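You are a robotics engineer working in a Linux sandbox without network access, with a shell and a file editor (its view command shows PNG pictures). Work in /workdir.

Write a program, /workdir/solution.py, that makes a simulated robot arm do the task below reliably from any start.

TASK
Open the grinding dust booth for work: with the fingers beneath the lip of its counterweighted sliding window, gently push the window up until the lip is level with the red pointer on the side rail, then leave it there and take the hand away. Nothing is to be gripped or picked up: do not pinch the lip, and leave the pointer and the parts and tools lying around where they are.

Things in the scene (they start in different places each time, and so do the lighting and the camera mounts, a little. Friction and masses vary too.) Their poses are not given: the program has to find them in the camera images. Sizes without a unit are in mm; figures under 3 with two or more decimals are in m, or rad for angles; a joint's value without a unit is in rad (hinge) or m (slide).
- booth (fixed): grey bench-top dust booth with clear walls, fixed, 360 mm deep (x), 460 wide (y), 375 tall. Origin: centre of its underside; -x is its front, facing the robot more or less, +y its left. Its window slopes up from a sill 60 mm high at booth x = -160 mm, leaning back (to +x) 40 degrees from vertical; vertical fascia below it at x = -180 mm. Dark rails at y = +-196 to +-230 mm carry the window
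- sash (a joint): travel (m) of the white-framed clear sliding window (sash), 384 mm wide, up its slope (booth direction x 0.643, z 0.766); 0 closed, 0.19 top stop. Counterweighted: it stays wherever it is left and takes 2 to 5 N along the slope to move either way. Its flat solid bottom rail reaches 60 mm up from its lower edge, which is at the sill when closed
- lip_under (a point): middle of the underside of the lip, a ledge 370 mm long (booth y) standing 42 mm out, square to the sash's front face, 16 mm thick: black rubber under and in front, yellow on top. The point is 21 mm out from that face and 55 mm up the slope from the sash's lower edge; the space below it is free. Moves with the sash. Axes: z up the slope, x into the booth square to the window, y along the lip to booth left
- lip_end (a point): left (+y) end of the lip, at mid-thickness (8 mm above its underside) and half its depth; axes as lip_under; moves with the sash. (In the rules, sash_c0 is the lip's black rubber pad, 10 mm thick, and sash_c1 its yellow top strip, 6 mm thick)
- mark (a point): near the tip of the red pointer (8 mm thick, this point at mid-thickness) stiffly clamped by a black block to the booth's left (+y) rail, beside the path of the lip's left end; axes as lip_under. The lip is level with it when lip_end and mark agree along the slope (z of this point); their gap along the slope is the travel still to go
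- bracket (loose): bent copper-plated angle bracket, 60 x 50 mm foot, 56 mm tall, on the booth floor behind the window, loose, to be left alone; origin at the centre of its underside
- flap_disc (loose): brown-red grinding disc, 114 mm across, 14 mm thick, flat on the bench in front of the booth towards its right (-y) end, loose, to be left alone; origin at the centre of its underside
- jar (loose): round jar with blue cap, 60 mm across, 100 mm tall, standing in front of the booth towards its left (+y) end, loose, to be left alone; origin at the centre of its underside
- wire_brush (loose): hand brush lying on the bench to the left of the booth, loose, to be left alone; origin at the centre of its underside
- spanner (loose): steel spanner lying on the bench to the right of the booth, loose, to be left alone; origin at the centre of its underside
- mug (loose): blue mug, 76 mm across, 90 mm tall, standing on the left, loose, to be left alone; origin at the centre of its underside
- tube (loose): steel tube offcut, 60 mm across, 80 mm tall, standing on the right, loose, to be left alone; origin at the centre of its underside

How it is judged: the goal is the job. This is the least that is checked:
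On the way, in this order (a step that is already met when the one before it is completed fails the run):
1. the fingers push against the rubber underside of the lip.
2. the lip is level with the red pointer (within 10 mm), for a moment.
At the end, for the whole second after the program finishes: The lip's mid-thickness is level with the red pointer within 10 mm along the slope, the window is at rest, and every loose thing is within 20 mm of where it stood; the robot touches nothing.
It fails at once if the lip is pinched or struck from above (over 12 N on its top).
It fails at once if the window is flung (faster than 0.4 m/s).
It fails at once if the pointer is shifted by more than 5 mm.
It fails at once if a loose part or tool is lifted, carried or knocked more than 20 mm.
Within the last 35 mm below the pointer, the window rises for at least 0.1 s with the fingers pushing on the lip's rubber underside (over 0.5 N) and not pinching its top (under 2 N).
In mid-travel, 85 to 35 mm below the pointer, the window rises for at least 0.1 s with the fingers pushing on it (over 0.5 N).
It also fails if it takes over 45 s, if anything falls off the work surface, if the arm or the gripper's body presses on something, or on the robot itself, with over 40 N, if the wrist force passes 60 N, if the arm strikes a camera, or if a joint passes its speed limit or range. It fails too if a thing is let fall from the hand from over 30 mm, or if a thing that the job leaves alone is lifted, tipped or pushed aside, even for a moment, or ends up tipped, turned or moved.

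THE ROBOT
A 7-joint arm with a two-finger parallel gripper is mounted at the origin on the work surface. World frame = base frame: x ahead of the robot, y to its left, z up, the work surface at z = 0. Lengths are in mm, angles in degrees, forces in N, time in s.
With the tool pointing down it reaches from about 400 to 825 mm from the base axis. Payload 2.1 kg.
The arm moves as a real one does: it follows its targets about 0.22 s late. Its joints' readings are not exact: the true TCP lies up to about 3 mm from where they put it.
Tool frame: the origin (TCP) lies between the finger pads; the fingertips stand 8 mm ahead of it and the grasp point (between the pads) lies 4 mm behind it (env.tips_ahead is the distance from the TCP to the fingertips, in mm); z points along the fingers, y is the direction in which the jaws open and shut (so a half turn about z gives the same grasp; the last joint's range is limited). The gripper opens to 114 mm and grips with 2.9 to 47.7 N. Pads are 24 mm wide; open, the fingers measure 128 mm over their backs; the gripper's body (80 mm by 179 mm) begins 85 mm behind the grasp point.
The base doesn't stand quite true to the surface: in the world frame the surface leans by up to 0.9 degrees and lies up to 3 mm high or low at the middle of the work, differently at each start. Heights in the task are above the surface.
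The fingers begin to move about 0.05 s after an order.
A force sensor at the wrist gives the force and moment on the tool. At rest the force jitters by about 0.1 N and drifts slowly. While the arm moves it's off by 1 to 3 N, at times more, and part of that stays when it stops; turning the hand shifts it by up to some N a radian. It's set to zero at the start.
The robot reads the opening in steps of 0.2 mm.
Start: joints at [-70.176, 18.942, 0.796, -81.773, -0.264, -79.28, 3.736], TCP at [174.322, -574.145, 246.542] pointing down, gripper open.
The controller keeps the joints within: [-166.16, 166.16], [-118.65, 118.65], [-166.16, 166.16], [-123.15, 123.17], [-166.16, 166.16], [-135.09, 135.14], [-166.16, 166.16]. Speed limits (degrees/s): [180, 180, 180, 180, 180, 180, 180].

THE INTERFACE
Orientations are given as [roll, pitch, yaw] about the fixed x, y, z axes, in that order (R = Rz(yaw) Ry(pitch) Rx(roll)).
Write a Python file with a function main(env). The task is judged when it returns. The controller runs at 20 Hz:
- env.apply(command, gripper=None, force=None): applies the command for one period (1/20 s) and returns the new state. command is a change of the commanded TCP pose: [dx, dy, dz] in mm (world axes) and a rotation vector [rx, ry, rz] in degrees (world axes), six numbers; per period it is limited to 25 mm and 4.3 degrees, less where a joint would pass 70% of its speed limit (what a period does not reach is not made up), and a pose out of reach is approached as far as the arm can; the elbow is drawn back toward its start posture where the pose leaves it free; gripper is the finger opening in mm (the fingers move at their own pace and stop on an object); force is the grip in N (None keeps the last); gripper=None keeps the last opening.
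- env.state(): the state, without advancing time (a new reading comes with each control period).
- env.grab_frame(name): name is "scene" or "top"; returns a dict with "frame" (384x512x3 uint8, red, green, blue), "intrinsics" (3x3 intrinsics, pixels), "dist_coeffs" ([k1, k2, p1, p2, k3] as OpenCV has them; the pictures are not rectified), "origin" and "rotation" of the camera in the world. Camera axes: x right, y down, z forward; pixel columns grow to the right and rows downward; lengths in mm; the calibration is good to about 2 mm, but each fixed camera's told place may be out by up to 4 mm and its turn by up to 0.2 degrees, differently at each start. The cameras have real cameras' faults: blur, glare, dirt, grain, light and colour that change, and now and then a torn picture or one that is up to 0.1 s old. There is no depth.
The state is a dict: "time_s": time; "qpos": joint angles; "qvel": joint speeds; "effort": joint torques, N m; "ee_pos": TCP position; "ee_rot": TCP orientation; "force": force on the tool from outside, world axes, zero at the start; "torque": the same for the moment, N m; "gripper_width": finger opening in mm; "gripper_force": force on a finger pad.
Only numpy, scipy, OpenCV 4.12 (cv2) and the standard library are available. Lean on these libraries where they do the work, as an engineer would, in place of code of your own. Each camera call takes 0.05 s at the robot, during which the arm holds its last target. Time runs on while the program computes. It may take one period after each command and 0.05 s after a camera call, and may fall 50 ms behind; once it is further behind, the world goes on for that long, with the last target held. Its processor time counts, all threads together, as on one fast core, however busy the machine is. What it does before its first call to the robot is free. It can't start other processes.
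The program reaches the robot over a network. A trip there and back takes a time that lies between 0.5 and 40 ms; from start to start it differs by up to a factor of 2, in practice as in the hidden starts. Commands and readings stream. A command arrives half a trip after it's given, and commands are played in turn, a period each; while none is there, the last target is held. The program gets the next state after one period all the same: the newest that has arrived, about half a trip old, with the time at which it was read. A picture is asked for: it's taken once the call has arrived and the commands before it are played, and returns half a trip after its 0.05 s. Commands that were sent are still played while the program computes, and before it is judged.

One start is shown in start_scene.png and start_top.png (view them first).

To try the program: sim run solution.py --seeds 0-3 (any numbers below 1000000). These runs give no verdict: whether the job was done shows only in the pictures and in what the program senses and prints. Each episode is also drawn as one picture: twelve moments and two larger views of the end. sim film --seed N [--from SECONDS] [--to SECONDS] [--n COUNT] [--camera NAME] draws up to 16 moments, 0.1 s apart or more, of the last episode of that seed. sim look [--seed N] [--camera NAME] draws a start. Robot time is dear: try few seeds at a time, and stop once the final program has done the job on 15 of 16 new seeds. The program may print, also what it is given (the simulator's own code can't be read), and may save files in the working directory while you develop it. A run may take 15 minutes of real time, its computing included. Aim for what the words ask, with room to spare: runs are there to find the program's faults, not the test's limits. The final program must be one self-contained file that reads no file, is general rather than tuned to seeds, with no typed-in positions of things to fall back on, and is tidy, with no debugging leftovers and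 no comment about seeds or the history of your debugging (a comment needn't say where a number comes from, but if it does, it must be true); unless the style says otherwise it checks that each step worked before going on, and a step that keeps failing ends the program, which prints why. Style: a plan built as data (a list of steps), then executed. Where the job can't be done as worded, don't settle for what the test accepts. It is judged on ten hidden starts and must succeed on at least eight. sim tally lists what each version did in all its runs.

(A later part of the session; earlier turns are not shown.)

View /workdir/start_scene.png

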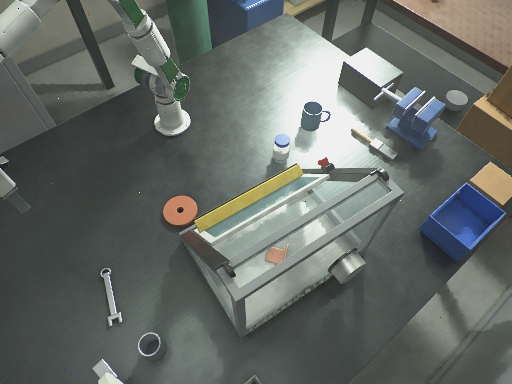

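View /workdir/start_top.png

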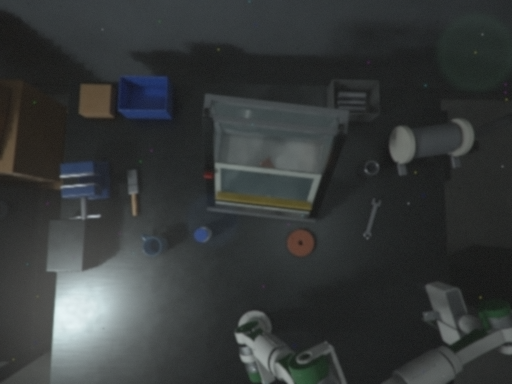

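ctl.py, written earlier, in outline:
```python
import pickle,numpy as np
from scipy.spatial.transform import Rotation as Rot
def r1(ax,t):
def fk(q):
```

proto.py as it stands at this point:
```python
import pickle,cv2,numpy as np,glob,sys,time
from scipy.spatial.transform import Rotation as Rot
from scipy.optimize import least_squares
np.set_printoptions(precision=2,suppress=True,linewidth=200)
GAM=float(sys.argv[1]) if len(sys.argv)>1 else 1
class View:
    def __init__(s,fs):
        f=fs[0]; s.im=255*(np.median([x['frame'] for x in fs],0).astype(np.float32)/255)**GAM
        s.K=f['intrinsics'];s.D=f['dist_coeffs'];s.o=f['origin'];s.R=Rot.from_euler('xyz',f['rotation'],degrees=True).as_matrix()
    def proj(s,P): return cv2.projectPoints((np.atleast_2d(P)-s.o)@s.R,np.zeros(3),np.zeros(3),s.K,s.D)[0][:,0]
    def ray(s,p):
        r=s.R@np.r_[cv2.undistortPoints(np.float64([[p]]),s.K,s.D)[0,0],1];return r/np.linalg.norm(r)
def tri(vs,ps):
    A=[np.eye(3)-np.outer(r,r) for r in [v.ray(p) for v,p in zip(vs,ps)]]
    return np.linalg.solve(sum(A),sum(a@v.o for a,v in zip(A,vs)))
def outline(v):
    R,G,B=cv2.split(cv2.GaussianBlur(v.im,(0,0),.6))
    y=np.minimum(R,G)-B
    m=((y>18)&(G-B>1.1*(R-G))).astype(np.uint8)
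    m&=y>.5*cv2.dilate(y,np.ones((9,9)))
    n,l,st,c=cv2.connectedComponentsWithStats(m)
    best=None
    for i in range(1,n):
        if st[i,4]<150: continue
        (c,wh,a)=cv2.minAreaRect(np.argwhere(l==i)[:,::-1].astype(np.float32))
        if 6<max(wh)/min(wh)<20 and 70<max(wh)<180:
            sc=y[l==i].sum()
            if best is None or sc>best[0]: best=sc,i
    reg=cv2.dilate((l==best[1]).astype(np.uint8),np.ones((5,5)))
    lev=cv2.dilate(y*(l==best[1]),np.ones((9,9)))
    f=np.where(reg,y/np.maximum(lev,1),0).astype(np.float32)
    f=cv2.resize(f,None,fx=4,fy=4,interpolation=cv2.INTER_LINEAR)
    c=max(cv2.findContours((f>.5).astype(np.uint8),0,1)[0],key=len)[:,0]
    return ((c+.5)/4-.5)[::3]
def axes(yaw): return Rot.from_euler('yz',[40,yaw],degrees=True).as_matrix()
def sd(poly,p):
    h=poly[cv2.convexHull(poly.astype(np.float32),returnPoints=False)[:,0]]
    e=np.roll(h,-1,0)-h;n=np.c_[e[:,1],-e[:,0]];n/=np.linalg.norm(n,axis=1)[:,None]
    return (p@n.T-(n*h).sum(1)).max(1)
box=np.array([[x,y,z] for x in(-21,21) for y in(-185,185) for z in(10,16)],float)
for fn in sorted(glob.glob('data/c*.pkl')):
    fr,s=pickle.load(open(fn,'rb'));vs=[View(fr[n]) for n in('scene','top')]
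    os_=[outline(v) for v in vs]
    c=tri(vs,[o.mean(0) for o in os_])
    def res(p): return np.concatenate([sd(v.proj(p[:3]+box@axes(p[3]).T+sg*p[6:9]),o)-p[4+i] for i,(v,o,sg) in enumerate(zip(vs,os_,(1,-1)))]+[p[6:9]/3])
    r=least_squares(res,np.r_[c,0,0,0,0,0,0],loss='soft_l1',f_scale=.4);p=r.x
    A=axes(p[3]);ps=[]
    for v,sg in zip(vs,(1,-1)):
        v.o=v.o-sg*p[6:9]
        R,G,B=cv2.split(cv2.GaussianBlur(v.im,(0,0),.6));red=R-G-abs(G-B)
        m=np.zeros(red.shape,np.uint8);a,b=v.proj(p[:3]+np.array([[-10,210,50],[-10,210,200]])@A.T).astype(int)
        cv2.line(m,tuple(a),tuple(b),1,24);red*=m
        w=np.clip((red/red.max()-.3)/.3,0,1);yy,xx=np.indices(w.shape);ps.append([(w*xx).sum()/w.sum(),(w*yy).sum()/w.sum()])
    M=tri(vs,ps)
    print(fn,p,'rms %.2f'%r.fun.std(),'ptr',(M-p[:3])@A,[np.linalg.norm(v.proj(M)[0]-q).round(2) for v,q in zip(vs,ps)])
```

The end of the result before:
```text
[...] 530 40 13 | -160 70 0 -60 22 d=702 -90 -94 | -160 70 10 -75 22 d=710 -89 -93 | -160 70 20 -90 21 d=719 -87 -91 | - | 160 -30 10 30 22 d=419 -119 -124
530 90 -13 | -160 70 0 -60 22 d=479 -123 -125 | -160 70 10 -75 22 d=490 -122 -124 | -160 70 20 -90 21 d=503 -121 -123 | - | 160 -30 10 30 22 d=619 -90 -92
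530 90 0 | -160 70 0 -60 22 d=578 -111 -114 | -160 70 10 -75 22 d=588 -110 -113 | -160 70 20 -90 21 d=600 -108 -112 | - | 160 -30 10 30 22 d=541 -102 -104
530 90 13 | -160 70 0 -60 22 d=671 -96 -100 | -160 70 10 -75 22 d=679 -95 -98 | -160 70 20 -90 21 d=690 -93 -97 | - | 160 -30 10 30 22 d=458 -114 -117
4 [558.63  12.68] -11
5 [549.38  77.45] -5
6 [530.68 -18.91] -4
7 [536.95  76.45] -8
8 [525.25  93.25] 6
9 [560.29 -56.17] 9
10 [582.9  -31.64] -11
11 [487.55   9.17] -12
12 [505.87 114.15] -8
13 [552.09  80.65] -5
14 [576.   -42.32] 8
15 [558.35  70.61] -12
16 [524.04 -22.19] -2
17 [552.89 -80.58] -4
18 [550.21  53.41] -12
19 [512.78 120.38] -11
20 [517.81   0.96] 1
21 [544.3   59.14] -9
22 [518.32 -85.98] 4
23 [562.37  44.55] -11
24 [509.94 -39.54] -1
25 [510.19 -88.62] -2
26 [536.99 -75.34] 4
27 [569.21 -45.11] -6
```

```bash
cd /workdir; cat > solution.py <<'E'
"""Push the dust booth's window up until its lip is level with the red pointer.

Both cameras locate the lip (by its yellow strip) and the pointer. The elbow cannot fold far
enough to meet the window head-on, so the shut fingers slide under the lip diagonally from one
side. They push most of the way, and the cameras measure what is left before each further push.

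Units: mm, degrees, N, s. "Lip axes" have their origin in the middle of the lip's underside,
x into the booth, y to the left along the lip and z up the slope.
"""
import itertools
from collections import namedtuple

import cv2
import numpy as np
from scipy.optimize import least_squares
from scipy.spatial.transform import Rotation

# The booth's shape, in lip axes.
LEAN = 40.0
LIP_FRONT, SASH_FACE, LIP_HALF_LENGTH, BOOTH_HALF_WIDTH = -21.0, 21.0, 185.0, 230.0
LIP_MID_THICKNESS = 8.0
STRIP = np.array(list(itertools.product(
    (-17.0, SASH_FACE), (-LIP_HALF_LENGTH, LIP_HALF_LENGTH), (10.0, 16.0))))
POINTER_TRACK = np.array([-9.0, 208.0])    # the line on which the pointer's middle can be clamped
POINTER_SEARCH = (20.0, 210.0)             # stretch of that line which is searched
FASCIA_AHEAD, SILL_HEIGHT = 42.0, 60.0     # fascia: level distance in front of the closed lip
DISC_HEIGHT, JAR_HEIGHT = 14.0, 100.0
JAR_ZONE = 80.0                            # the jar may stand anywhere to the left of this
FAR = 1000.0

# The arm.
PERIOD = 0.05
SHOULDER_HEIGHT, UPPER_ARM, FOREARM, WRIST_TO_TCP, WRIST_OFFSET = 213.6, 475.0, 451.5, 332.2, 36.1
EASY_ELBOW, MAX_ELBOW = 112.0, 120.0

# How the job is done.
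TIP_GAP = 12.0                             # fingertips to the sash's face
TIP_DROP = 32.0                            # fingers' axis below the lip as they go in
STAND_OFF = 48.0                           # length of the way in, square to the window
EASY_CLEARANCE, MIN_CLEARANCE = 28.0, 15.0
TRAVEL_HEIGHT = 400.0
LAST_STRETCH = 28.0                        # the first push stops this far below the pointer
LEVEL_AIM, LEVEL_LIMIT = 2.5, 6.0

Lip = namedtuple("Lip", "origin axes")
Hold = namedtuple("Hold", "tip tool")      # fingertips' place and tool axes, in lip axes
Step = namedtuple("Step", "name action tries")


class StepFailed(Exception):
    """A step did not have its intended result."""


def require(condition, reason):
    if not condition:
        raise StepFailed(reason)


def euler(order, angles):
    return Rotation.from_euler(order, angles, degrees=True).as_matrix()


def unit(vectors):
    return vectors / np.linalg.norm(vectors, axis=-1, keepdims=True)


def to_world(lip, points):
    return lip.origin + np.asarray(points) @ lip.axes.T


# ---------------------------------------------------------------- seeing

class View:
    """One camera's geometry and colour maps; a median of frames removes grain and tears."""

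    def __init__(self, env, name, shift):
        shots = [env.grab_frame(name) for _ in range(5)]
        self.name = name
        self.intrinsics = np.asarray(shots[0]["intrinsics"], float)
        self.distortion = np.asarray(shots[0]["dist_coeffs"], float)
        self.origin = shots[0]["origin"] + shift
        self.axes = euler("xyz", shots[0]["rotation"])
        picture = np.median([shot["frame"] for shot in shots], axis=0).astype(np.float32)
        r, g, b = cv2.split(cv2.GaussianBlur(picture, (0, 0), 0.6))
        self.yellow = (np.minimum(r, g) - b) * (g - b > r - g)
        self.red = r - g - np.abs(g - b)

    def project(self, points):
        local = (np.atleast_2d(points) - self.origin) @ self.axes
        zero = np.zeros(3)
        return cv2.projectPoints(local, zero, zero, self.intrinsics, self.distortion)[0][:, 0]

    def ray(self, pixel):
        ideal = cv2.undistortPoints(np.float64([[pixel]]), self.intrinsics, self.distortion)
        return unit(self.axes @ np.append(ideal, 1.0))


def triangulate(views, rays):
    across = [np.eye(3) - np.outer(ray, ray) for ray in rays]
    return np.linalg.solve(sum(across), sum(a @ view.origin for a, view in zip(across, views)))


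def yellow_patches(view):
    """Masks of the picture's sizeable yellow patches."""
    peak = cv2.dilate(view.yellow, np.ones((9, 9)))
    mask = (view.yellow > 18) & (view.yellow > peak / 2)
    count, labels, stats, _ = cv2.connectedComponentsWithStats(mask.astype(np.uint8))
    return [(labels == i).astype(np.uint8) for i in range(1, count)
            if stats[i, cv2.CC_STAT_AREA] >= 60]


def outline(view, mask):
    """Sub-pixel points around a yellow patch, where its colour falls to half."""
    peak = cv2.dilate(view.yellow * mask, np.ones((9, 9)))
    share = cv2.dilate(mask, np.ones((5, 5))) * view.yellow / np.maximum(peak, 1)
    fine = (cv2.resize(share, None, fx=4, fy=4) > 0.5).astype(np.uint8)
    contours, _ = cv2.findContours(fine, cv2.RETR_EXTERNAL, cv2.CHAIN_APPROX_NONE)
    return (max(contours, key=len)[::3, 0] + 0.5) / 4 - 0.5


def outline_error(view, lip, points):
    """How far, in pixels, the points lie outside the strip's silhouette."""
    corners = view.project(to_world(lip, STRIP))
    hull = corners[cv2.convexHull(corners.astype(np.float32), returnPoints=False)[:, 0]]
    normals = unit((np.roll(hull, -1, axis=0) - hull)[:, ::-1] * [1, -1])
    return (points @ normals.T - (normals * hull).sum(axis=1)).max(axis=1)


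def strip_outline(view):
    """The outline of the strongest long, narrow yellow patch."""
    def is_strip(mask):
        width, length = sorted(cv2.minAreaRect(cv2.findNonZero(mask))[1])
        return length > 60 and 5 * width < length < 25 * width

    strips = list(filter(is_strip, yellow_patches(view)))
    require(strips, f"no yellow lip in the {view.name} picture")
    return outline(view, max(strips, key=lambda mask: (view.yellow * mask).sum()))


def find_lip(views):
    """Fit the lip's pose to both views.

    Also returns a small shift for each camera, which makes the two agree about the lip.
    """
    outlines = [strip_outline(view) for view in views]
    rays = [view.ray(points.mean(axis=0)) for view, points in zip(views, outlines)]
    apart = np.outer([1, -1], unit(np.cross(*rays)))

    def pose(p, shift=0.0):
        return Lip(p[:3] - shift, euler("yxz", [LEAN, p[3], p[4]]))

    def errors(p):
        return np.concatenate([
            outline_error(view, pose(p, shift), points) - bloom
            for view, points, shift, bloom in zip(views, outlines, p[5] * apart, p[6:])])

    fit = least_squares(errors, np.r_[triangulate(views, rays), np.zeros(5)], loss="soft_l1")
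    fit = least_squares(errors, fit.x, loss="cauchy", f_scale=0.5)
    require(np.mean(np.abs(fit.fun) < 1) > 0.8 and abs(fit.x[3]) < 4 and abs(fit.x[5]) < 12,
            "the yellow patches do not match the lip's shape")
    return pose(fit.x), fit.x[5] * apart


def track_lip(views, expected):
    """Fit the lip near where it is expected; the hand may hide part of it."""
    outlines = []
    for view in views:
        pieces = [outline(view, mask) for mask in yellow_patches(view)
                  if np.median(outline_error(view, expected, cv2.findNonZero(mask)[:, 0])) < 5]
        require(pieces, f"the lip is not above the fingers in the {view.name} picture")
        outlines.append(np.vstack(pieces))

    def pose(p):
        return Lip(to_world(expected, [p[0], 0, p[1]]), expected.axes)

    def errors(p):
        return np.concatenate([outline_error(view, pose(p), points) - bloom
                               for view, points, bloom in zip(views, outlines, p[2:])])

    limits = np.array([20, 40, 1, 1])
    fit = least_squares(errors, np.ones(4) / 2, loss="cauchy", f_scale=0.5, bounds=(-limits, limits))
    for view, misfit in zip(views, np.split(fit.fun, [len(outlines[0])])):
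        require(np.mean(np.abs(misfit) < 1) > 0.6, f"the lip is unclear in the {view.name} picture")
    return pose(fit.x)


def pointer_pixel(view, lip):
    """The middle of the red patch on the left rail, or None if it is not seen whole."""
    ends = view.project(to_world(lip, [[*POINTER_TRACK, z] for z in POINTER_SEARCH]))
    red = view.red * cv2.line(np.zeros_like(view.red), *ends.round().astype(int).tolist(), 1, 20)
    _, peak, _, (column, row) = cv2.minMaxLoc(cv2.medianBlur(red, 3))
    _, labels = cv2.connectedComponents((red > 0.3 * peak).astype(np.uint8))
    if peak < 15 or labels[row, column] == 0:
        return None
    moments = cv2.moments(np.clip(red / (0.3 * peak) - 1, 0, 1) * (labels == labels[row, column]))
    if not 25 < moments["m00"] < 160:
        return None
    return np.array([moments["m10"], moments["m01"]]) / moments["m00"]


def find_pointer(views, lip):
    """The pointer's middle. The scene view, where glare can bleach it, only refines the top's."""
    scene, top = views

    def locate(sightings):
        def errors(p):
            seen = [(view.project(to_world(lip, p))[0] - pixel) / 0.4 for view, pixel in sightings]
            return np.concatenate(seen + [(p[:2] - POINTER_TRACK) / 2])
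        return least_squares(errors, [*POINTER_TRACK, np.mean(POINTER_SEARCH)])

    top_pixel, scene_pixel = pointer_pixel(top, lip), pointer_pixel(scene, lip)
    require(top_pixel is not None, "no red pointer in the top picture")
    fit = locate([(top, top_pixel)])
    require(fit.cost < 8, "the red patch is not on the rail")
    if scene_pixel is not None:
        both = locate([(top, top_pixel), (scene, scene_pixel)])
        if both.cost < 5:
            fit = both
    return to_world(lip, fit.x)


# ---------------------------------------------------------------- choosing the way in

def box_surface(low, high):
    """Points about 10 mm apart over a box."""
    ticks = [np.linspace(a, b, int((b - a) / 10) + 2) for a, b in zip(low, high)]
    grid = np.stack(np.meshgrid(*ticks), axis=-1).reshape(-1, 3)
    return grid[((grid == low) | (grid == high)).any(axis=1)]


def box_distance(points, low, high):
    return np.linalg.norm(points - np.clip(points, low, high), axis=1).min()


def elbow_bend(tcp, pointing):
    """The elbow angles that tool poses need, with the elbow upright."""
    up = np.array([0.0, 0.0, 1.0])
    wrist = on_axis = tcp - WRIST_TO_TCP * pointing - SHOULDER_HEIGHT * up
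    for _ in range(4):
        span = np.linalg.norm(wrist, axis=1, keepdims=True)
        along = wrist / span
        dip = np.arccos(np.clip((span**2 + FOREARM**2 - UPPER_ARM**2) / (2 * span * FOREARM), -1, 1))
        forearm = np.cos(dip) * along - np.sin(dip) * unit(up - along[:, 2:] * along)
        wrist = on_axis + WRIST_OFFSET * unit(np.cross(forearm, pointing))
    cosine = ((wrist**2).sum(axis=1) - UPPER_ARM**2 - FOREARM**2) / (2 * UPPER_ARM * FOREARM)
    return np.degrees(np.arccos(np.clip(cosine, -1, 1)))


class HoldTable:
    """Ways to put the fingers under the lip, with the room each leaves around the hand."""

    def __init__(self):
        # In tool axes, from the fingertips: the gripper's body, the finger mounts, the fingers.
        body = np.vstack([box_surface([-40, -90, -190], [40, 90, -97]),
                          box_surface([-15, -22, -97], [15, 22, -80])])
        hand = np.vstack([body, box_surface([-12, -10, -80], [12, 10, 0])])
        upright = euler("y", LEAN)
        head_on = np.array([[0, 0, 1], [0, -1, 0], [1, 0, 0]])
        self.holds, rooms = [], []
        for place, skew, droop, roll in itertools.product(
                (-155, -140, -120, 110, 130, 145), range(10, 70, 5), range(0, 25, 5), range(0, 90, 15)):
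            side = np.sign(place)
            tool = euler("zy", [-side * skew, droop]) @ head_on @ euler("z", side * roll)
            corner = np.abs(tool[0, :2]) @ [12, 7]
            tip = np.array([SASH_FACE - TIP_GAP - corner, place, -TIP_DROP])
            points = tip + hand @ tool.T
            bulk = points[:len(body)]
            level = bulk @ upright.T
            to_booth = min(
                box_distance(bulk, [LIP_FRONT, -LIP_HALF_LENGTH, 0], [SASH_FACE, LIP_HALF_LENGTH, FAR]),
                box_distance(bulk, [SASH_FACE, -BOOTH_HALF_WIDTH, -FAR], [FAR, BOOTH_HALF_WIDTH, FAR]),
                box_distance(level, [-FASCIA_AHEAD, -BOOTH_HALF_WIDTH, -FAR], [FAR, BOOTH_HALF_WIDTH, -55]),
                box_distance(points, [-25, 188, -FAR], [SASH_FACE, 232, FAR]))
            to_jar = level[level[:, 1] > JAR_ZONE, 2].min(initial=FAR) - JAR_HEIGHT
            self.holds.append(Hold(tip, tool))
            rooms.append((to_booth, min(to_jar, level[:, 2].min() - DISC_HEIGHT),
                          droop + 0.05 * (skew + roll) + 0.03 * abs(place)))
        self.to_booth, self.over_loose, self.awkwardness = np.transpose(rooms)

    def choose(self, lip, tips_ahead):
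        """The flattest hold that leaves room around the hand and in the elbow's range."""
        pointing = np.array([hold.tool[:, 2] for hold in self.holds]) @ lip.axes.T
        tips = to_world(lip, [hold.tip for hold in self.holds])
        bend = elbow_bend(tips - tips_ahead * pointing, pointing)
        clearance = np.minimum(self.to_booth, lip.origin[2] + self.over_loose)
        cost = (self.awkwardness + 2 * np.maximum(bend - EASY_ELBOW, 0)
                + np.maximum(EASY_CLEARANCE - clearance, 0))
        cost[(bend > MAX_ELBOW) | (clearance < MIN_CLEARANCE)] = np.inf
        require(np.isfinite(cost.min()), "the hand cannot reach under the lip")
        return self.holds[cost.argmin()]


# ---------------------------------------------------------------- moving

class Arm:
    """Smooth, force-guarded moves with the fingers shut."""

    def __init__(self, env):
        self.env = env

    def pose(self):
        state = self.env.state()
        return np.array(state["ee_pos"]), Rotation.from_euler("xyz", state["ee_rot"], degrees=True)

    def send(self, command):
        return self.env.apply(command, gripper=0.0, force=20.0)

    def settle(self):
        for _ in range(10):
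            self.send(np.zeros(6))

    def follow(self, path, duration, force_limit):
        """Play path(s), a six-number offset for s from 0 to 1; back off if something resists."""
        ramp = np.hanning(12)
        pace = np.convolve(np.ones(max(1, round(duration / PERIOD))), ramp)
        commands = np.diff([path(s) for s in np.cumsum(pace) / pace.sum()], axis=0)
        tare = np.array(self.env.state()["force"])
        for count, command in enumerate(commands, 1):
            force = np.linalg.norm(self.send(command)["force"] - tare)
            if force > force_limit:
                for _ in range(2):
                    self.send(-commands[:count][-10:].sum(axis=0) / 2)
                self.settle()
                raise StepFailed(f"the hand met a resistance of {force:.0f} N")
        self.settle()

    def move_by(self, shift, speed, force_limit):
        self.follow(lambda s: np.r_[s * shift, 0, 0, 0], np.linalg.norm(shift) / speed, force_limit)

    def move_to(self, goal, tool, speed, force_limit):
        """Go straight to a pose and check that it is reached."""
        start, attitude = self.pose()
        turn = (tool * attitude.inv()).as_rotvec(degrees=True)
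        duration = max(np.linalg.norm(goal - start) / speed, np.linalg.norm(turn) / 40)
        self.follow(lambda s: s * np.r_[goal - start, turn], duration, force_limit)
        position, attitude = self.pose()
        miss, twist = np.linalg.norm(goal - position), np.degrees((tool * attitude.inv()).magnitude())
        require(miss < 5 and twist < 2, f"the hand stopped {miss:.0f} mm and {twist:.0f} degrees off")


# ---------------------------------------------------------------- the job

class Job:
    """The plan's actions and what they know. Each raises StepFailed if it did not work."""

    def __init__(self, env):
        self.table = HoldTable()
        self.env = env
        self.arm = Arm(env)
        self.camera_shifts = np.zeros((2, 3))
        self.lip = self.pointer = None
        self.tool = self.under = self.way_out = None    # hand's attitude, place and exit, in the world
        self.lip_from_hand = None                       # along the slope, while pushing

    def look(self):
        return [View(self.env, name, shift) for name, shift in zip(("scene", "top"), self.camera_shifts)]

    @property
    def slope(self):
        return self.lip.axes[:, 2]

    @property
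    def to_go(self):
        return (self.pointer - self.lip.origin) @ self.slope - LIP_MID_THICKNESS

    def locate_lip(self):
        self.lip, self.camera_shifts = find_lip(self.look())

    def locate_pointer(self):
        self.pointer = find_pointer(self.look(), self.lip)

    def choose_hold(self):
        hold = self.table.choose(self.lip, self.env.tips_ahead)
        pointing = self.lip.axes @ hold.tool[:, 2]
        self.tool = Rotation.from_matrix(self.lip.axes @ hold.tool)
        self.under = to_world(self.lip, hold.tip) - self.env.tips_ahead * pointing
        self.way_out = -pointing * STAND_OFF / hold.tool[0, 2]
        self.lip_from_hand = (self.lip.origin - self.under) @ self.slope - TIP_DROP + 12

    def swing_over(self):
        above = np.append((self.under + self.way_out)[:2], TRAVEL_HEIGHT)
        self.arm.move_to(above, self.tool, speed=200, force_limit=15)

    def descend(self):
        self.arm.move_to(self.under + self.way_out, self.tool, speed=100, force_limit=10)

    def slide_under(self):
        """Go in slowly; if blocked, come out and line up lower and less deep."""
        try:
            self.arm.move_to(self.under, self.tool, np.linalg.norm(self.way_out) / 2.5, force_limit=5)
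        except StepFailed:
            self.under = self.under + self.lip.axes @ [-5, 0, -7]
            self.descend()
            raise

    def push_until(self, to_go, speed):
        """Push up the slope to leave the given travel, then see where the lip is."""
        rise = self.to_go - to_go
        slack = (self.lip.origin - self.arm.pose()[0]) @ self.slope - self.lip_from_hand
        self.arm.move_by((rise + slack) * self.slope, speed, force_limit=15)
        self.lip = track_lip(self.look(), Lip(self.lip.origin + rise * self.slope, self.lip.axes))
        self.lip_from_hand = (self.lip.origin - self.arm.pose()[0]) @ self.slope

    def push_most_of_the_way(self):
        self.push_until(LAST_STRETCH, speed=40)

    def push_level(self):
        if self.to_go > LEVEL_AIM:
            self.push_until(0.0, speed=20)
        require(self.to_go <= LEVEL_AIM, f"the lip is still {self.to_go:.1f} mm below the pointer")

    def drop_off_lip(self):
        self.arm.move_to(self.arm.pose()[0] - 14 * self.slope, self.tool, speed=25, force_limit=15)

    def slide_out(self):
        self.arm.move_to(self.arm.pose()[0] + 1.2 * self.way_out, self.tool, speed=70, force_limit=10)

    def stand_clear(self):
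        away = 60 * unit(self.way_out) + [0, 0, 50]
        self.arm.move_to(self.arm.pose()[0] + away, self.tool, speed=120, force_limit=15)

    def confirm(self):
        self.lip = track_lip(self.look(), self.lip)
        require(abs(self.to_go) < LEVEL_LIMIT, f"the lip ended {-self.to_go:+.1f} mm from the pointer")


PLAN = [
    Step("find the lip", Job.locate_lip, 4),
    Step("find the pointer", Job.locate_pointer, 4),
    Step("choose the way in", Job.choose_hold, 1),
    Step("swing over to the booth", Job.swing_over, 3),
    Step("descend in front of the lip", Job.descend, 3),
    Step("slide the fingers under the lip", Job.slide_under, 3),
    Step("push the window most of the way", Job.push_most_of_the_way, 3),
    Step("push the lip level with the pointer", Job.push_level, 4),
    Step("lower the fingers off the lip", Job.drop_off_lip, 2),
    Step("slide the fingers out", Job.slide_out, 2),
    Step("stand clear", Job.stand_clear, 2),
    Step("confirm that the lip is level", Job.confirm, 3),
]


def main(env):
    job = Job(env)
    for step in PLAN:
        for attempt in range(1, step.tries + 1):
            try:
                step.action(job)
                break
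            except StepFailed as reason:
                print(f"{step.name}, try {attempt} of {step.tries}: {reason}")
        else:
            print(f"Stopped: could not {step.name}.")
            return
    print(f"Window open: the lip is {-job.to_go:+.1f} mm from the pointer.")
E
python3 - <<'E'
s=open('/workdir/solution.py').read()
s=s.replace('''FASCIA_AHEAD, SILL_HEIGHT = 42.0, 60.0     # fascia: level distance in front of the closed lip
DISC_HEIGHT, JAR_HEIGHT = 14.0, 100.0
JAR_ZONE = 80.0                            # the jar may stand anywhere to the left of this
FAR = 1000.0
''','''
# What the hand must miss: boxes in lip axes, drawn out along the slope to cover the whole push.
FAR = 1000.0
LIP_BOX = (LIP_FRONT, -LIP_HALF_LENGTH, -FAR), (SASH_FACE, LIP_HALF_LENGTH, FAR)
WINDOW_BOX = (SASH_FACE, -BOOTH_HALF_WIDTH, -FAR), (FAR, BOOTH_HALF_WIDTH, FAR)
POINTER_BOX = (-25.0, 188.0, -FAR), (SASH_FACE, 232.0, FAR)
# The same in upright axes about the closed lip.
SILL_BOX = (-42.0, -BOOTH_HALF_WIDTH, -FAR), (FAR, BOOTH_HALF_WIDTH, -55.0)
JAR_ZONE = 80.0                            # the jar may stand anywhere to the left of this
DISC_HEIGHT, JAR_HEIGHT = 14.0, 100.0
''')
a=s.index("            to_booth = min(\n");b=s.index("            to_jar =")
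s=s[:a]+'''            to_booth = min(box_distance(bulk, *LIP_BOX), box_distance(bulk, *WINDOW_BOX),
                           box_distance(level, *SILL_BOX), box_distance(points, *POINTER_BOX))
'''+s[b:]
s=s.replace('''        # In tool axes, from the fingertips: the gripper's body, the finger mounts, the fingers.
        body = np.vstack([box_surface([-40, -90, -190], [40, 90, -97]),
                          box_surface([-15, -22, -97], [15, 22, -80])])
        hand = np.vstack([body, box_surface([-12, -10, -80], [12, 10, 0])])
''','''        body = np.vstack([box_surface(*GRIPPER_BOX), box_surface(*MOUNTS_BOX)])
        hand = np.vstack([body, box_surface(*FINGERS_BOX)])
''')
s=s.replace('''EASY_ELBOW, MAX_ELBOW = 112.0, 120.0
''','''EASY_ELBOW, MAX_ELBOW = 112.0, 120.0

# The shut hand, in tool axes about the fingertips.
TIP_HALF_SIZE = (12.0, 7.0)
FINGERS_BOX = (-12, -10, -80), (12, 10, 0)
MOUNTS_BOX = (-15, -22, -97), (15, 22, -80)
GRIPPER_BOX = (-40, -90, -190), (40, 90, -97)
''').replace("@ [12, 7]","@ TIP_HALF_SIZE").replace("- TIP_DROP + 12","- TIP_DROP + TIP_HALF_SIZE[0]")
a=s.index("    def follow(");b=s.index("        tare =")
s=s[:a]+'''    def move_by(self, shift, speed, force_limit, turn=(0, 0, 0)):
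        """Make a straight move, easing in and out; back off if something resists."""
        duration = max(np.linalg.norm(shift) / speed, np.linalg.norm(turn) / TURN_SPEED)
        pace = np.convolve(np.ones(max(1, round(duration / PERIOD))), np.hanning(12)[1:-1])
        commands = np.outer(pace / pace.sum(), np.r_[shift, turn])
'''+s[b:]
a=s.index("    def move_by(self, shift, speed, force_limit):");b=s.index("    def move_to")
s=s[:a]+s[b:]
a=s.index("        duration = max(np.linalg.norm(goal");b=s.index("        position, attitude =")
s=s[:a]+"        self.move_by(goal - start, speed, force_limit, turn)\n"+s[b:]
s=s.replace("PERIOD = 0.05\n","PERIOD = 0.05\nTURN_SPEED = 40.0\n")
open('/workdir/solution.py','w').write(s)
E
cat > off.py <<'E'
import solution as S,ctl,time,glob,itertools
from ctl import *
class Env:
    tips_ahead=8.
    def __init__(s,fr=None): s.fr=fr;s.i=0;s.q=Q0.copy();s.P,s.R,_=fk(s.q);s.Q=[];s.Ps=[]
    def grab_frame(s,n): s.i+=1;return s.fr[n][s.i%len(s.fr[n])]
    def state(s): return dict(ee_pos=s.P,ee_rot=Rot.from_matrix(s.R).as_euler('xyz',degrees=True),force=np.zeros(3))
    def apply(s,c,**k):
        s.P=s.P+c[:3];s.R=Rot.from_rotvec(c[3:],degrees=True).as_matrix()@s.R;s.q=step(s.q,s.P,s.R,.03,1-np.eye(7)[0]);s.Q.append(np.degrees(s.q));return s.state()
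if __name__=="__main__":
  t=time.time();j=S.Job(Env());print(time.time()-t)
  for fn in sorted(glob.glob('data/c*.pkl')):
    j.env=Env(pickle.load(open(fn,'rb'))[0]);j.camera_shifts=np.zeros((2,3));t=time.time();j.locate_lip();j.locate_pointer();g=j.to_go
    j.lip=S.Lip(j.lip.origin+j.lip.axes@[3,0,15],j.lip.axes);j.lip=S.track_lip(j.look(),j.lip)
    print(j.lip.origin,Rot.from_matrix(j.lip.axes).as_euler('yxz',degrees=True),j.camera_shifts[0],(j.pointer-j.lip.origin)@j.lip.axes,g,j.to_go,time.time()-t)
  par=list(itertools.product((-155, -140, -120, 110, 130, 145), range(10, 70, 5), range(0, 25, 5), range(0, 90, 15)))
  for x,y,yaw in itertools.product((475,540),(-90,-30,30,90),(-13,0,13)):
    y=round(y-140*np.sin(np.radians(yaw)))
    e=j.env=j.arm.env=Env();j.lip=S.Lip(np.array([x,y,117.]),S.euler('yz',[40,yaw]))
    try:j.choose_hold()
    except S.StepFailed: print(x,y,yaw,'FAIL');continue
    h=j.table.choose(j.lip,8);i=[k is h for k in j.table.holds].index(True)
    j.swing_over();sw=np.min(e.Q,0)[3];j.descend();j.slide_under();q=e.Q[-1];j.arm.move_by(160*j.slope,40,10);j.slide_out();j.stand_clear()
    print(x,y,yaw,par[i],'clr %.0f %.0f'%(j.table.to_booth[i],117+j.table.over_loose[i]),S.elbow_bend(j.under[None],j.tool.as_matrix()[None,:,2]),'swing %.0f'%sw,q.round(),np.abs(e.Q).max(0).round())
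E
python3 off.py
```

```text
0.4355325698852539
[553.9 -18.7 149.6] [ 40.    0.1 -12.1] [1.1 1.5 0.1] [ -8.  207.3 144.9] 136.85695382305244 136.85695116218915 0.29407572746276855
[492.1 -59.7 120.4] [40.   0.2  2.1] [-0.8 -1.   0. ] [ -9.9 209.  129.7] 121.72162758039016 121.72162785966543 0.23215794563293457
[531.3  66.7 114.2] [40.   0.4 11.2] [0.5 0.7 0.1] [ -8.2 209.1 126.4] 118.3611048659484 118.3611060380509 0.2454695701599121
[520.4 -17.1 139.5] [ 40.    0.8 -10.4] [0.3 0.5 0. ] [ -8.8 208.1 136.8] 128.8045324086313 128.80453003208135 0.258577823638916
475 -59 -13 (-155, 55, 0, 0) clr 36 34 [111.9] swing -96 [ -94.   34.   39. -118.   49.  -68. -102.] [ 94.  34.  43. 118.  58. 107. 105.]
475 -90 0 (-140, 35, 0, 0) clr 33 63 [111.8] swing -95 [ -82.   26.   30. -116.   53.  -63. -106.] [ 82.  26.  32. 116.  55.  97. 107.]
475 -121 13 (-120, 20, 0, 0) clr 40 82 [110.9] swing -94 [ -76.   23.   28. -115.   53.  -57. -109.] [ 77.  23.  30. 115.  53.  90. 110.]
475 1 -13 (-155, 65, 0, 15) clr 31 36 [112.7] swing -96 [-100.   41.   54. -121.   42.  -66. -112.] [105.  41.  65. 121.  58. 113. 118.]
475 -30 0 (-140, 45, 0, 0) clr 30 48 [111.7] swing -95 [ -82.   29.   34. -117.   51.  -66. -104.] [ 82.  29.  37. 117.  56. 102. 106.]
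475 -61 13 (-120, 30, 0, 0) clr 32 69 [110.1] swing -94 [ -75.   26.   31. -115.   50.  -62. -106.] [ 76.  26.  33. 115.  53.  96. 107.]
475 61 -13 (-155, 65, 0, 15) clr 31 36 [119.9] swing -103 [ -90.   35.   44. -126.   52.  -66. -121.] [ 91.  35.  49. 126.  61. 112. 123.]
475 30 0 (-155, 55, 0, 0) clr 36 34 [109.8] swing -94 [ -84.   35.   42. -116.   46.  -68. -100.] [ 84.  35.  46. 116.  57. 107. 103.]
475 -1 13 (-140, 35, 0, 0) clr 33 63 [110.4] swing -95 [ -73.   27.   32. -115.   50.  -64. -105.] [ 74.  27.  34. 115.  54.  98. 106.]
475 121 -13 (130, 20, 10, 15) clr 23 23 [113.8] swing -121 [ -63.  -73.   96. -117.   38.  -50.   56.] [ 76.  73.  97. 121.  38.  79.  66.]
475 90 0 (-155, 65, 0, 15) clr 31 36 [109.6] swing -95 [ -89.   44.   56. -118.   39.  -66. -108.] [ 94.  44.  69. 118.  57. 111. 115.]
475 59 13 (-140, 45, 0, 0) clr 30 48 [109.3] swing -95 [ -72.   31.   37. -115.   48.  -66. -102.] [ 74.  31.  40. 115.  55. 102. 104.]
540 -59 -13 (-155, 50, 0, 0) clr 40 41 [110.7] swing -96 [ -83.   32.   34. -116.   56.  -63. -102.] [ 84.  32.  37. 116.  60.  98. 103.]
540 -90 0 (-140, 30, 0, 0) clr 35 69 [110.2] swing -95 [ -73.   26.   27. -114.   58.  -56. -104.] [ 74.  26.  30. 114.  59.  87. 104.]
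540 -121 13 (-120, 15, 0, 0) clr 43 88 [109.] swing -95 [ -70.   24.   27. -113.   57.  -49. -106.] [ 70.  24.  30. 113.  58.  80. 107.]
540 1 -13 (-155, 60, 0, 15) clr 34 43 [110.9] swing -97 [ -88.   37.   46. -118.   51.  -63. -114.] [ 92.  37.  52. 118.  62. 104. 117.]
540 -30 0 (-140, 40, 0, 0) clr 32 56 [109.6] swing -95 [ -73.   29.   31. -114.   56.  -60. -102.] [ 74.  29.  34. 114.  57.  93. 103.]
540 -61 13 (-120, 20, 0, 0) clr 40 82 [111.5] swing -97 [ -64.   23.   24. -115.   60.  -52. -107.] [ 70.  23.  26. 115.  60.  82. 107.]
540 61 -13 (-155, 65, 0, 15) clr 31 36 [114.1] swing -100 [ -84.   38.   46. -121.   54.  -63. -117.] [ 90.  38.  52. 121.  63. 106. 119.]
540 30 0 (-140, 50, 0, 0) clr 28 41 [108.7] swing -96 [ -73.   33.   37. -114.   53.  -63. -100.] [ 74.  33.  40. 114.  59.  98. 102.]
540 -1 13 (-120, 30, 0, 0) clr 32 69 [110.] swing -96 [ -63.   26.   28. -114.   57.  -57. -104.] [ 71.  26.  31. 114.  57.  88. 105.]
540 121 -13 (130, 15, 10, 15) clr 31 31 [111.6] swing -119 [ -70.  -70.   98. -115.   40.  -43.   51.] [ 83.  70.  98. 119.  41.  79.  71.]
540 90 0 (-155, 55, 0, 0) clr 36 34 [109.6] swing -97 [ -71.   35.   38. -115.   54.  -64. -101.] [ 75.  35.  41. 115.  61. 100. 102.]
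540 59 13 (-140, 35, 0, 0) clr 33 63 [109.5] swing -97 [ -61.   27.   30. -114.   57.  -58. -103.] [ 71.  27.  32. 114.  57.  90. 104.]
```

```bash
cd /workdir; cat > mkdbg.sh <<'E'
cat solution.py > dbg.py; cat >> dbg.py <<'F'

_main=main
def main(env):
    import pickle
    np.set_printoptions(precision=1,suppress=True,linewidth=200)
    log=dict(S=[],C=[],F=[],M=[])
    class W:
        tips_ahead=env.tips_ahead
        def state(s): return env.state()
        def apply(s,c,**k):
            r=env.apply(c,**k);log['S'].append(r);log['C'].append(np.array(c));return r
        def grab_frame(s,n):
            f=env.grab_frame(n);log['F'].append((n,f));return f
    def wrap(st):
        def f(j):
            try: st.action(j)
            finally:
                s=env.state();log['M'].append((st.name,len(log['S']),len(log['F'])))
                if j.under is not None:
                    log['lip']=tuple(j.lip);log['ptr']=j.pointer
                    if 'choose' in st.name: print('lip',j.lip.origin,Rotation.from_matrix(j.lip.axes).as_euler('yxz',degrees=True),'ptr',(j.pointer-j.lip.origin)@j.lip.axes,'dir',100*j.tool.as_matrix()[:,2]@j.lip.axes)
                    else: print(f"{s['time_s']:.1f} {st.name[:22]:22} togo {j.to_go:.1f} lfh {j.lip_from_hand:.1f}",(s['ee_pos']-j.lip.origin)@j.lip.axes,s['qpos'].round(),s['force']@j.lip.axes)
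        return Step(st.name,f,st.tries)
    PLAN[:]=[wrap(s) for s in PLAN]
    _main(W())
    n=f"data/r{int(log['F'][0][1]['origin'][0]*100)}.pkl";print(n,'maxq',np.abs([s['qpos'] for s in log['S']]).max(0));pickle.dump(log,open(n,'wb'))
F
E
sh mkdbg.sh; sim run dbg.py --seeds 3
```

```text
seed 3: ran (27.56 s, 0.07 s of it while the program computed)
  peaks (forces smoothed over 0.04 s; joint_speed as a share of its limit): {'wrist_N': 4.2, 'joint_speed': 0.21}
  printed:
    lip [492.1 -59.7 120.4] [40.   0.2  2.1] ptr [ -9.9 209.  129.6] dir [81.9 57.4 -0. ]
    5.2 swing over to the boot togo 121.6 lfh 12.0 [-229.2 -179.6  176.1] [-67.   6.   8. -94.  56. -96. -80.] [-0.  -0.1 -0.6]
    8.9 descend in front of th togo 121.6 lfh 12.0 [ -49.7 -178.4  -31.4] [ -65.   24.    7. -111.   56.  -75. -108.] [-0.4  0.1 -0.6]
    12.4 slide the fingers unde togo 121.6 lfh 12.0 [  -1.5 -144.6  -32.3] [ -62.   26.   10. -114.   60.  -68. -110.] [-0.2 -0.2 -0.5]
    17.1 push the window most o togo 25.4 lfh 14.3 [   0.2 -144.8  -14.3] [ -56.   22.   11. -105.   60.  -70.  -95.] [-0.5 -1.8 -2.6]
    20.1 push the lip level wit togo -0.2 lfh 14.6 [   0.8 -144.2  -14.6] [ -55.   21.   11. -103.   59.  -71.  -92.] [-1.  -2.3 -2.9]
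    21.6 lower the fingers off  togo -0.2 lfh 14.6 [   0.5 -145.2  -29. ] [ -55.   21.   11. -104.   60.  -70.  -94.] [-0.2 -0.5 -0.7]
    23.6 slide the fingers out  togo -0.2 lfh 14.6 [ -57.1 -185.4  -29.2] [ -60.   20.    9. -101.   57.  -78.  -92.] [ 0.1  0.1 -0.4]
    25.3 stand clear            togo -0.2 lfh 14.6 [-138.2 -219.2    9.2] [-65.  16.   9. -94.  54. -88. -87.] [-0.2  0.1 -0.4]
    26.2 confirm that the lip i togo -0.3 lfh 14.6 [-138.3 -219.     9.4] [-65.  16.   9. -94.  54. -88. -87.] [-0.1  0.2 -0.4]
    Window open: the lip is +0.3 mm from the pointer.
    data/r96696.pkl maxq [ 73.6  26.3  11.4 113.6  59.9  95.6 109.6]
seed 3 drawn, picture: /workdir/pics/film_6_3.png
1 run
```

View /workdir/pics/film_6_3.png

```bash
cd /workdir; cat > an.py <<'E'
import pickle,sys,numpy as np,cv2,solution as S
from off import Env
np.set_printoptions(precision=1,suppress=True,linewidth=200)
rows=[]
for fn in sys.argv[1:]:
    L=pickle.load(open(fn,'rb'));lip=S.Lip(*L['lip']);t=[]
    e=Env({n:[f for m,f in L['F'] if m==n][-5:] for n in('scene','top')})
    for n in('scene','top'):
        v=S.View(e,n,0);q=v.project(L['ptr'])[0].astype(int);im=np.median([f['frame'] for f in e.fr[n]],0).astype(np.uint8)
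        t.append(cv2.resize(im[q[1]-25:q[1]+25,q[0]-25:q[0]+25,::-1],(400,400),interpolation=cv2.INTER_CUBIC))
    F=np.array([s['force'] for s in L['S']])@lip.axes;g=np.full((400,1000,3),255,np.uint8);x=np.linspace(0,999,len(F))
    for k in range(-8,9,2): cv2.line(g,(0,200-25*k),(999,200-25*k),(220,)*3)
    for m in L['M']: cv2.line(g,(int(m[1]*999/len(F)),0),(int(m[1]*999/len(F)),400),(150,)*3)
    for i,c in enumerate(((0,0,255),(0,160,0),(255,0,0))): cv2.polylines(g,[np.c_[x,200-25*F[:,i]].astype(np.int32)],False,c)
    rows.append(np.hstack(t+[g]))
cv2.imwrite('pics/p.png',np.vstack(rows))
E
python3 an.py data/r96696.pkl
```

View /workdir/pics/p.png

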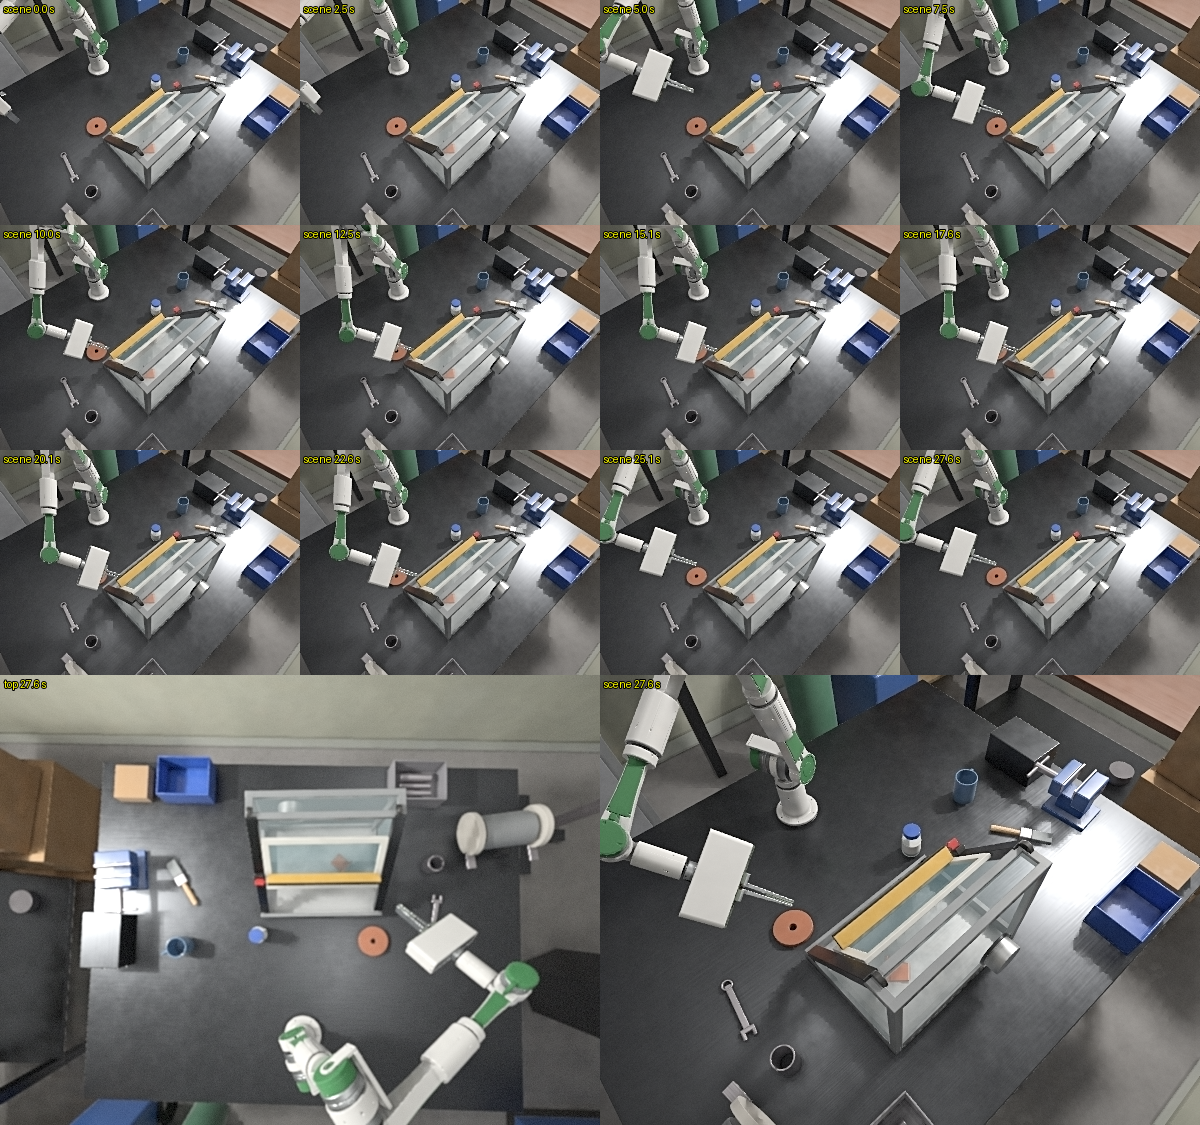

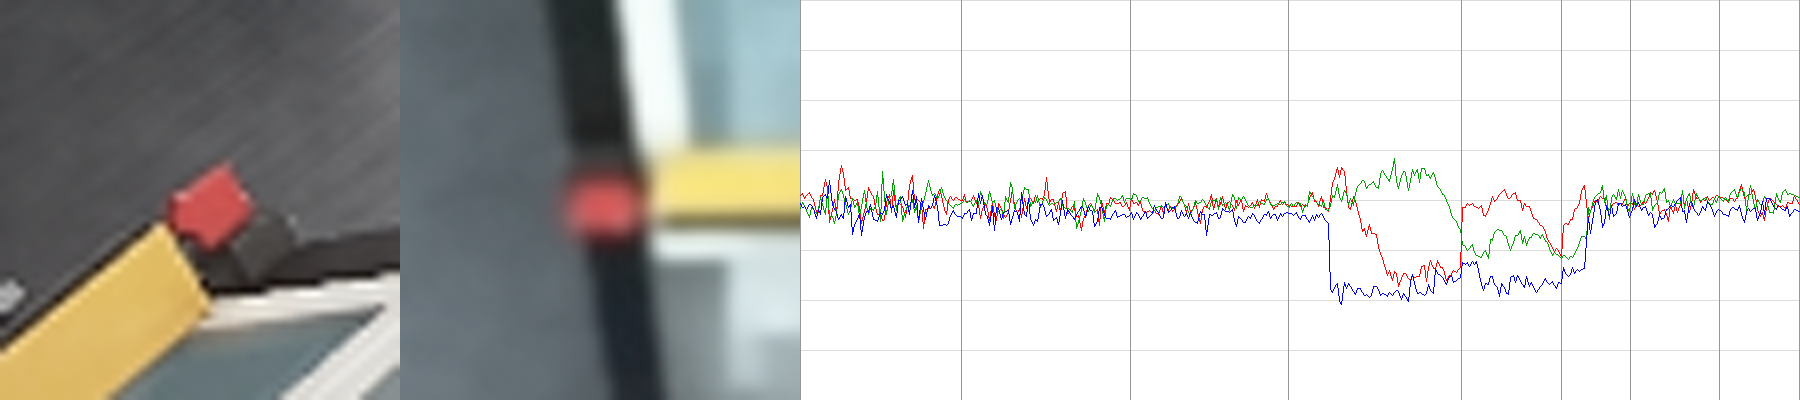

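```bash
cd /workdir; cat > fitc.py <<'E'
from ctl import *
from scipy.optimize import least_squares
import glob
D=[]
L,F=pickle.load(open("data/probe.pkl","rb"));C=[]
for c,n in (([200,150,120,0,0,30],30),([150,424,0,0,0,43],40),([0,0,0,0,-25,0],25),([0,-80,0,30,0,0],25),([0,0,0,0,-20,0],25)): C+=[np.array(c)/n]*n+[np.zeros(6)]*10
D.append((C,np.array([s['qpos'] for s in L])))
L=pickle.load(open("data/r96696.pkl","rb"));D.append((L['C'][:300],np.array([s['qpos'] for s in L['S'][:300]])))
print(D[1][1][::6,2])
for w in (np.ones(7),np.eye(7)[2],1-np.eye(7)[0],np.array([0,1,1,1,0,0,0]),np.array([0,1,1,1,1,1,0])):
  for k in (.01,.02,.03,.05):
    o=[]
    for C,Q in D:
        q=Q0.copy();P,R,_=fk(q);S=[]
        for c in C:
            P=P+c[:3];R=Rot.from_rotvec(c[3:],degrees=True).as_matrix()@R;q=step(q,P,R,k,w);S.append(np.degrees(q))
        o.append(abs(np.array(S)[:-4,2]-Q[4:,2]).max().round(1))
    print(w,k,o)
E
python3 fitc.py
```

```text
[ 1.   1.   1.9  3.2  4.   4.3  4.5  4.8  5.5  6.7  8.   8.   7.4  6.9  6.4  6.   5.7  5.6  5.6  5.6  5.9  6.2  6.5  6.7  6.9  7.   7.2  7.5  7.9  8.2  8.4  8.8  9.1  9.4  9.6  9.6  9.6  9.7  9.9
 10.1 10.3 10.5 10.7 10.9 11.  11.2 11.3 11.3 11.3 11.2]
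[1. 1. 1. 1. 1. 1. 1.] 0.01 [np.float64(24.5), np.float64(14.5)]
[1. 1. 1. 1. 1. 1. 1.] 0.02 [np.float64(25.7), np.float64(16.2)]
[1. 1. 1. 1. 1. 1. 1.] 0.03 [np.float64(26.6), np.float64(16.9)]
[1. 1. 1. 1. 1. 1. 1.] 0.05 [np.float64(27.8), np.float64(17.7)]
[0. 0. 1. 0. 0. 0. 0.] 0.01 [np.float64(14.3), np.float64(4.3)]
[0. 0. 1. 0. 0. 0. 0.] 0.02 [np.float64(8.4), np.float64(7.5)]
[0. 0. 1. 0. 0. 0. 0.] 0.03 [np.float64(4.3), np.float64(8.7)]
[0. 0. 1. 0. 0. 0. 0.] 0.05 [np.float64(5.5), np.float64(9.5)]
[0. 1. 1. 1. 1. 1. 1.] 0.01 [np.float64(13.1), np.float64(14.2)]
[0. 1. 1. 1. 1. 1. 1.] 0.02 [np.float64(6.6), np.float64(17.6)]
[0. 1. 1. 1. 1. 1. 1.] 0.03 [np.float64(2.1), np.float64(19.9)]
[0. 1. 1. 1. 1. 1. 1.] 0.05 [np.float64(5.2), np.float64(22.5)]
[0 1 1 1 0 0 0] 0.01 [np.float64(13.2), np.float64(7.1)]
[0 1 1 1 0 0 0] 0.02 [np.float64(6.6), np.float64(10.6)]
[0 1 1 1 0 0 0] 0.03 [np.float64(2.0), np.float64(11.7)]
[0 1 1 1 0 0 0] 0.05 [np.float64(5.2), np.float64(12.4)]
[0 1 1 1 1 1 0] 0.01 [np.float64(13.1), np.float64(3.5)]
[0 1 1 1 1 1 0] 0.02 [np.float64(6.5), np.float64(1.5)]
[0 1 1 1 1 1 0] 0.03 [np.float64(2.0), np.float64(1.1)]
[0 1 1 1 1 1 0] 0.05 [np.float64(5.3), np.float64(1.5)]
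```

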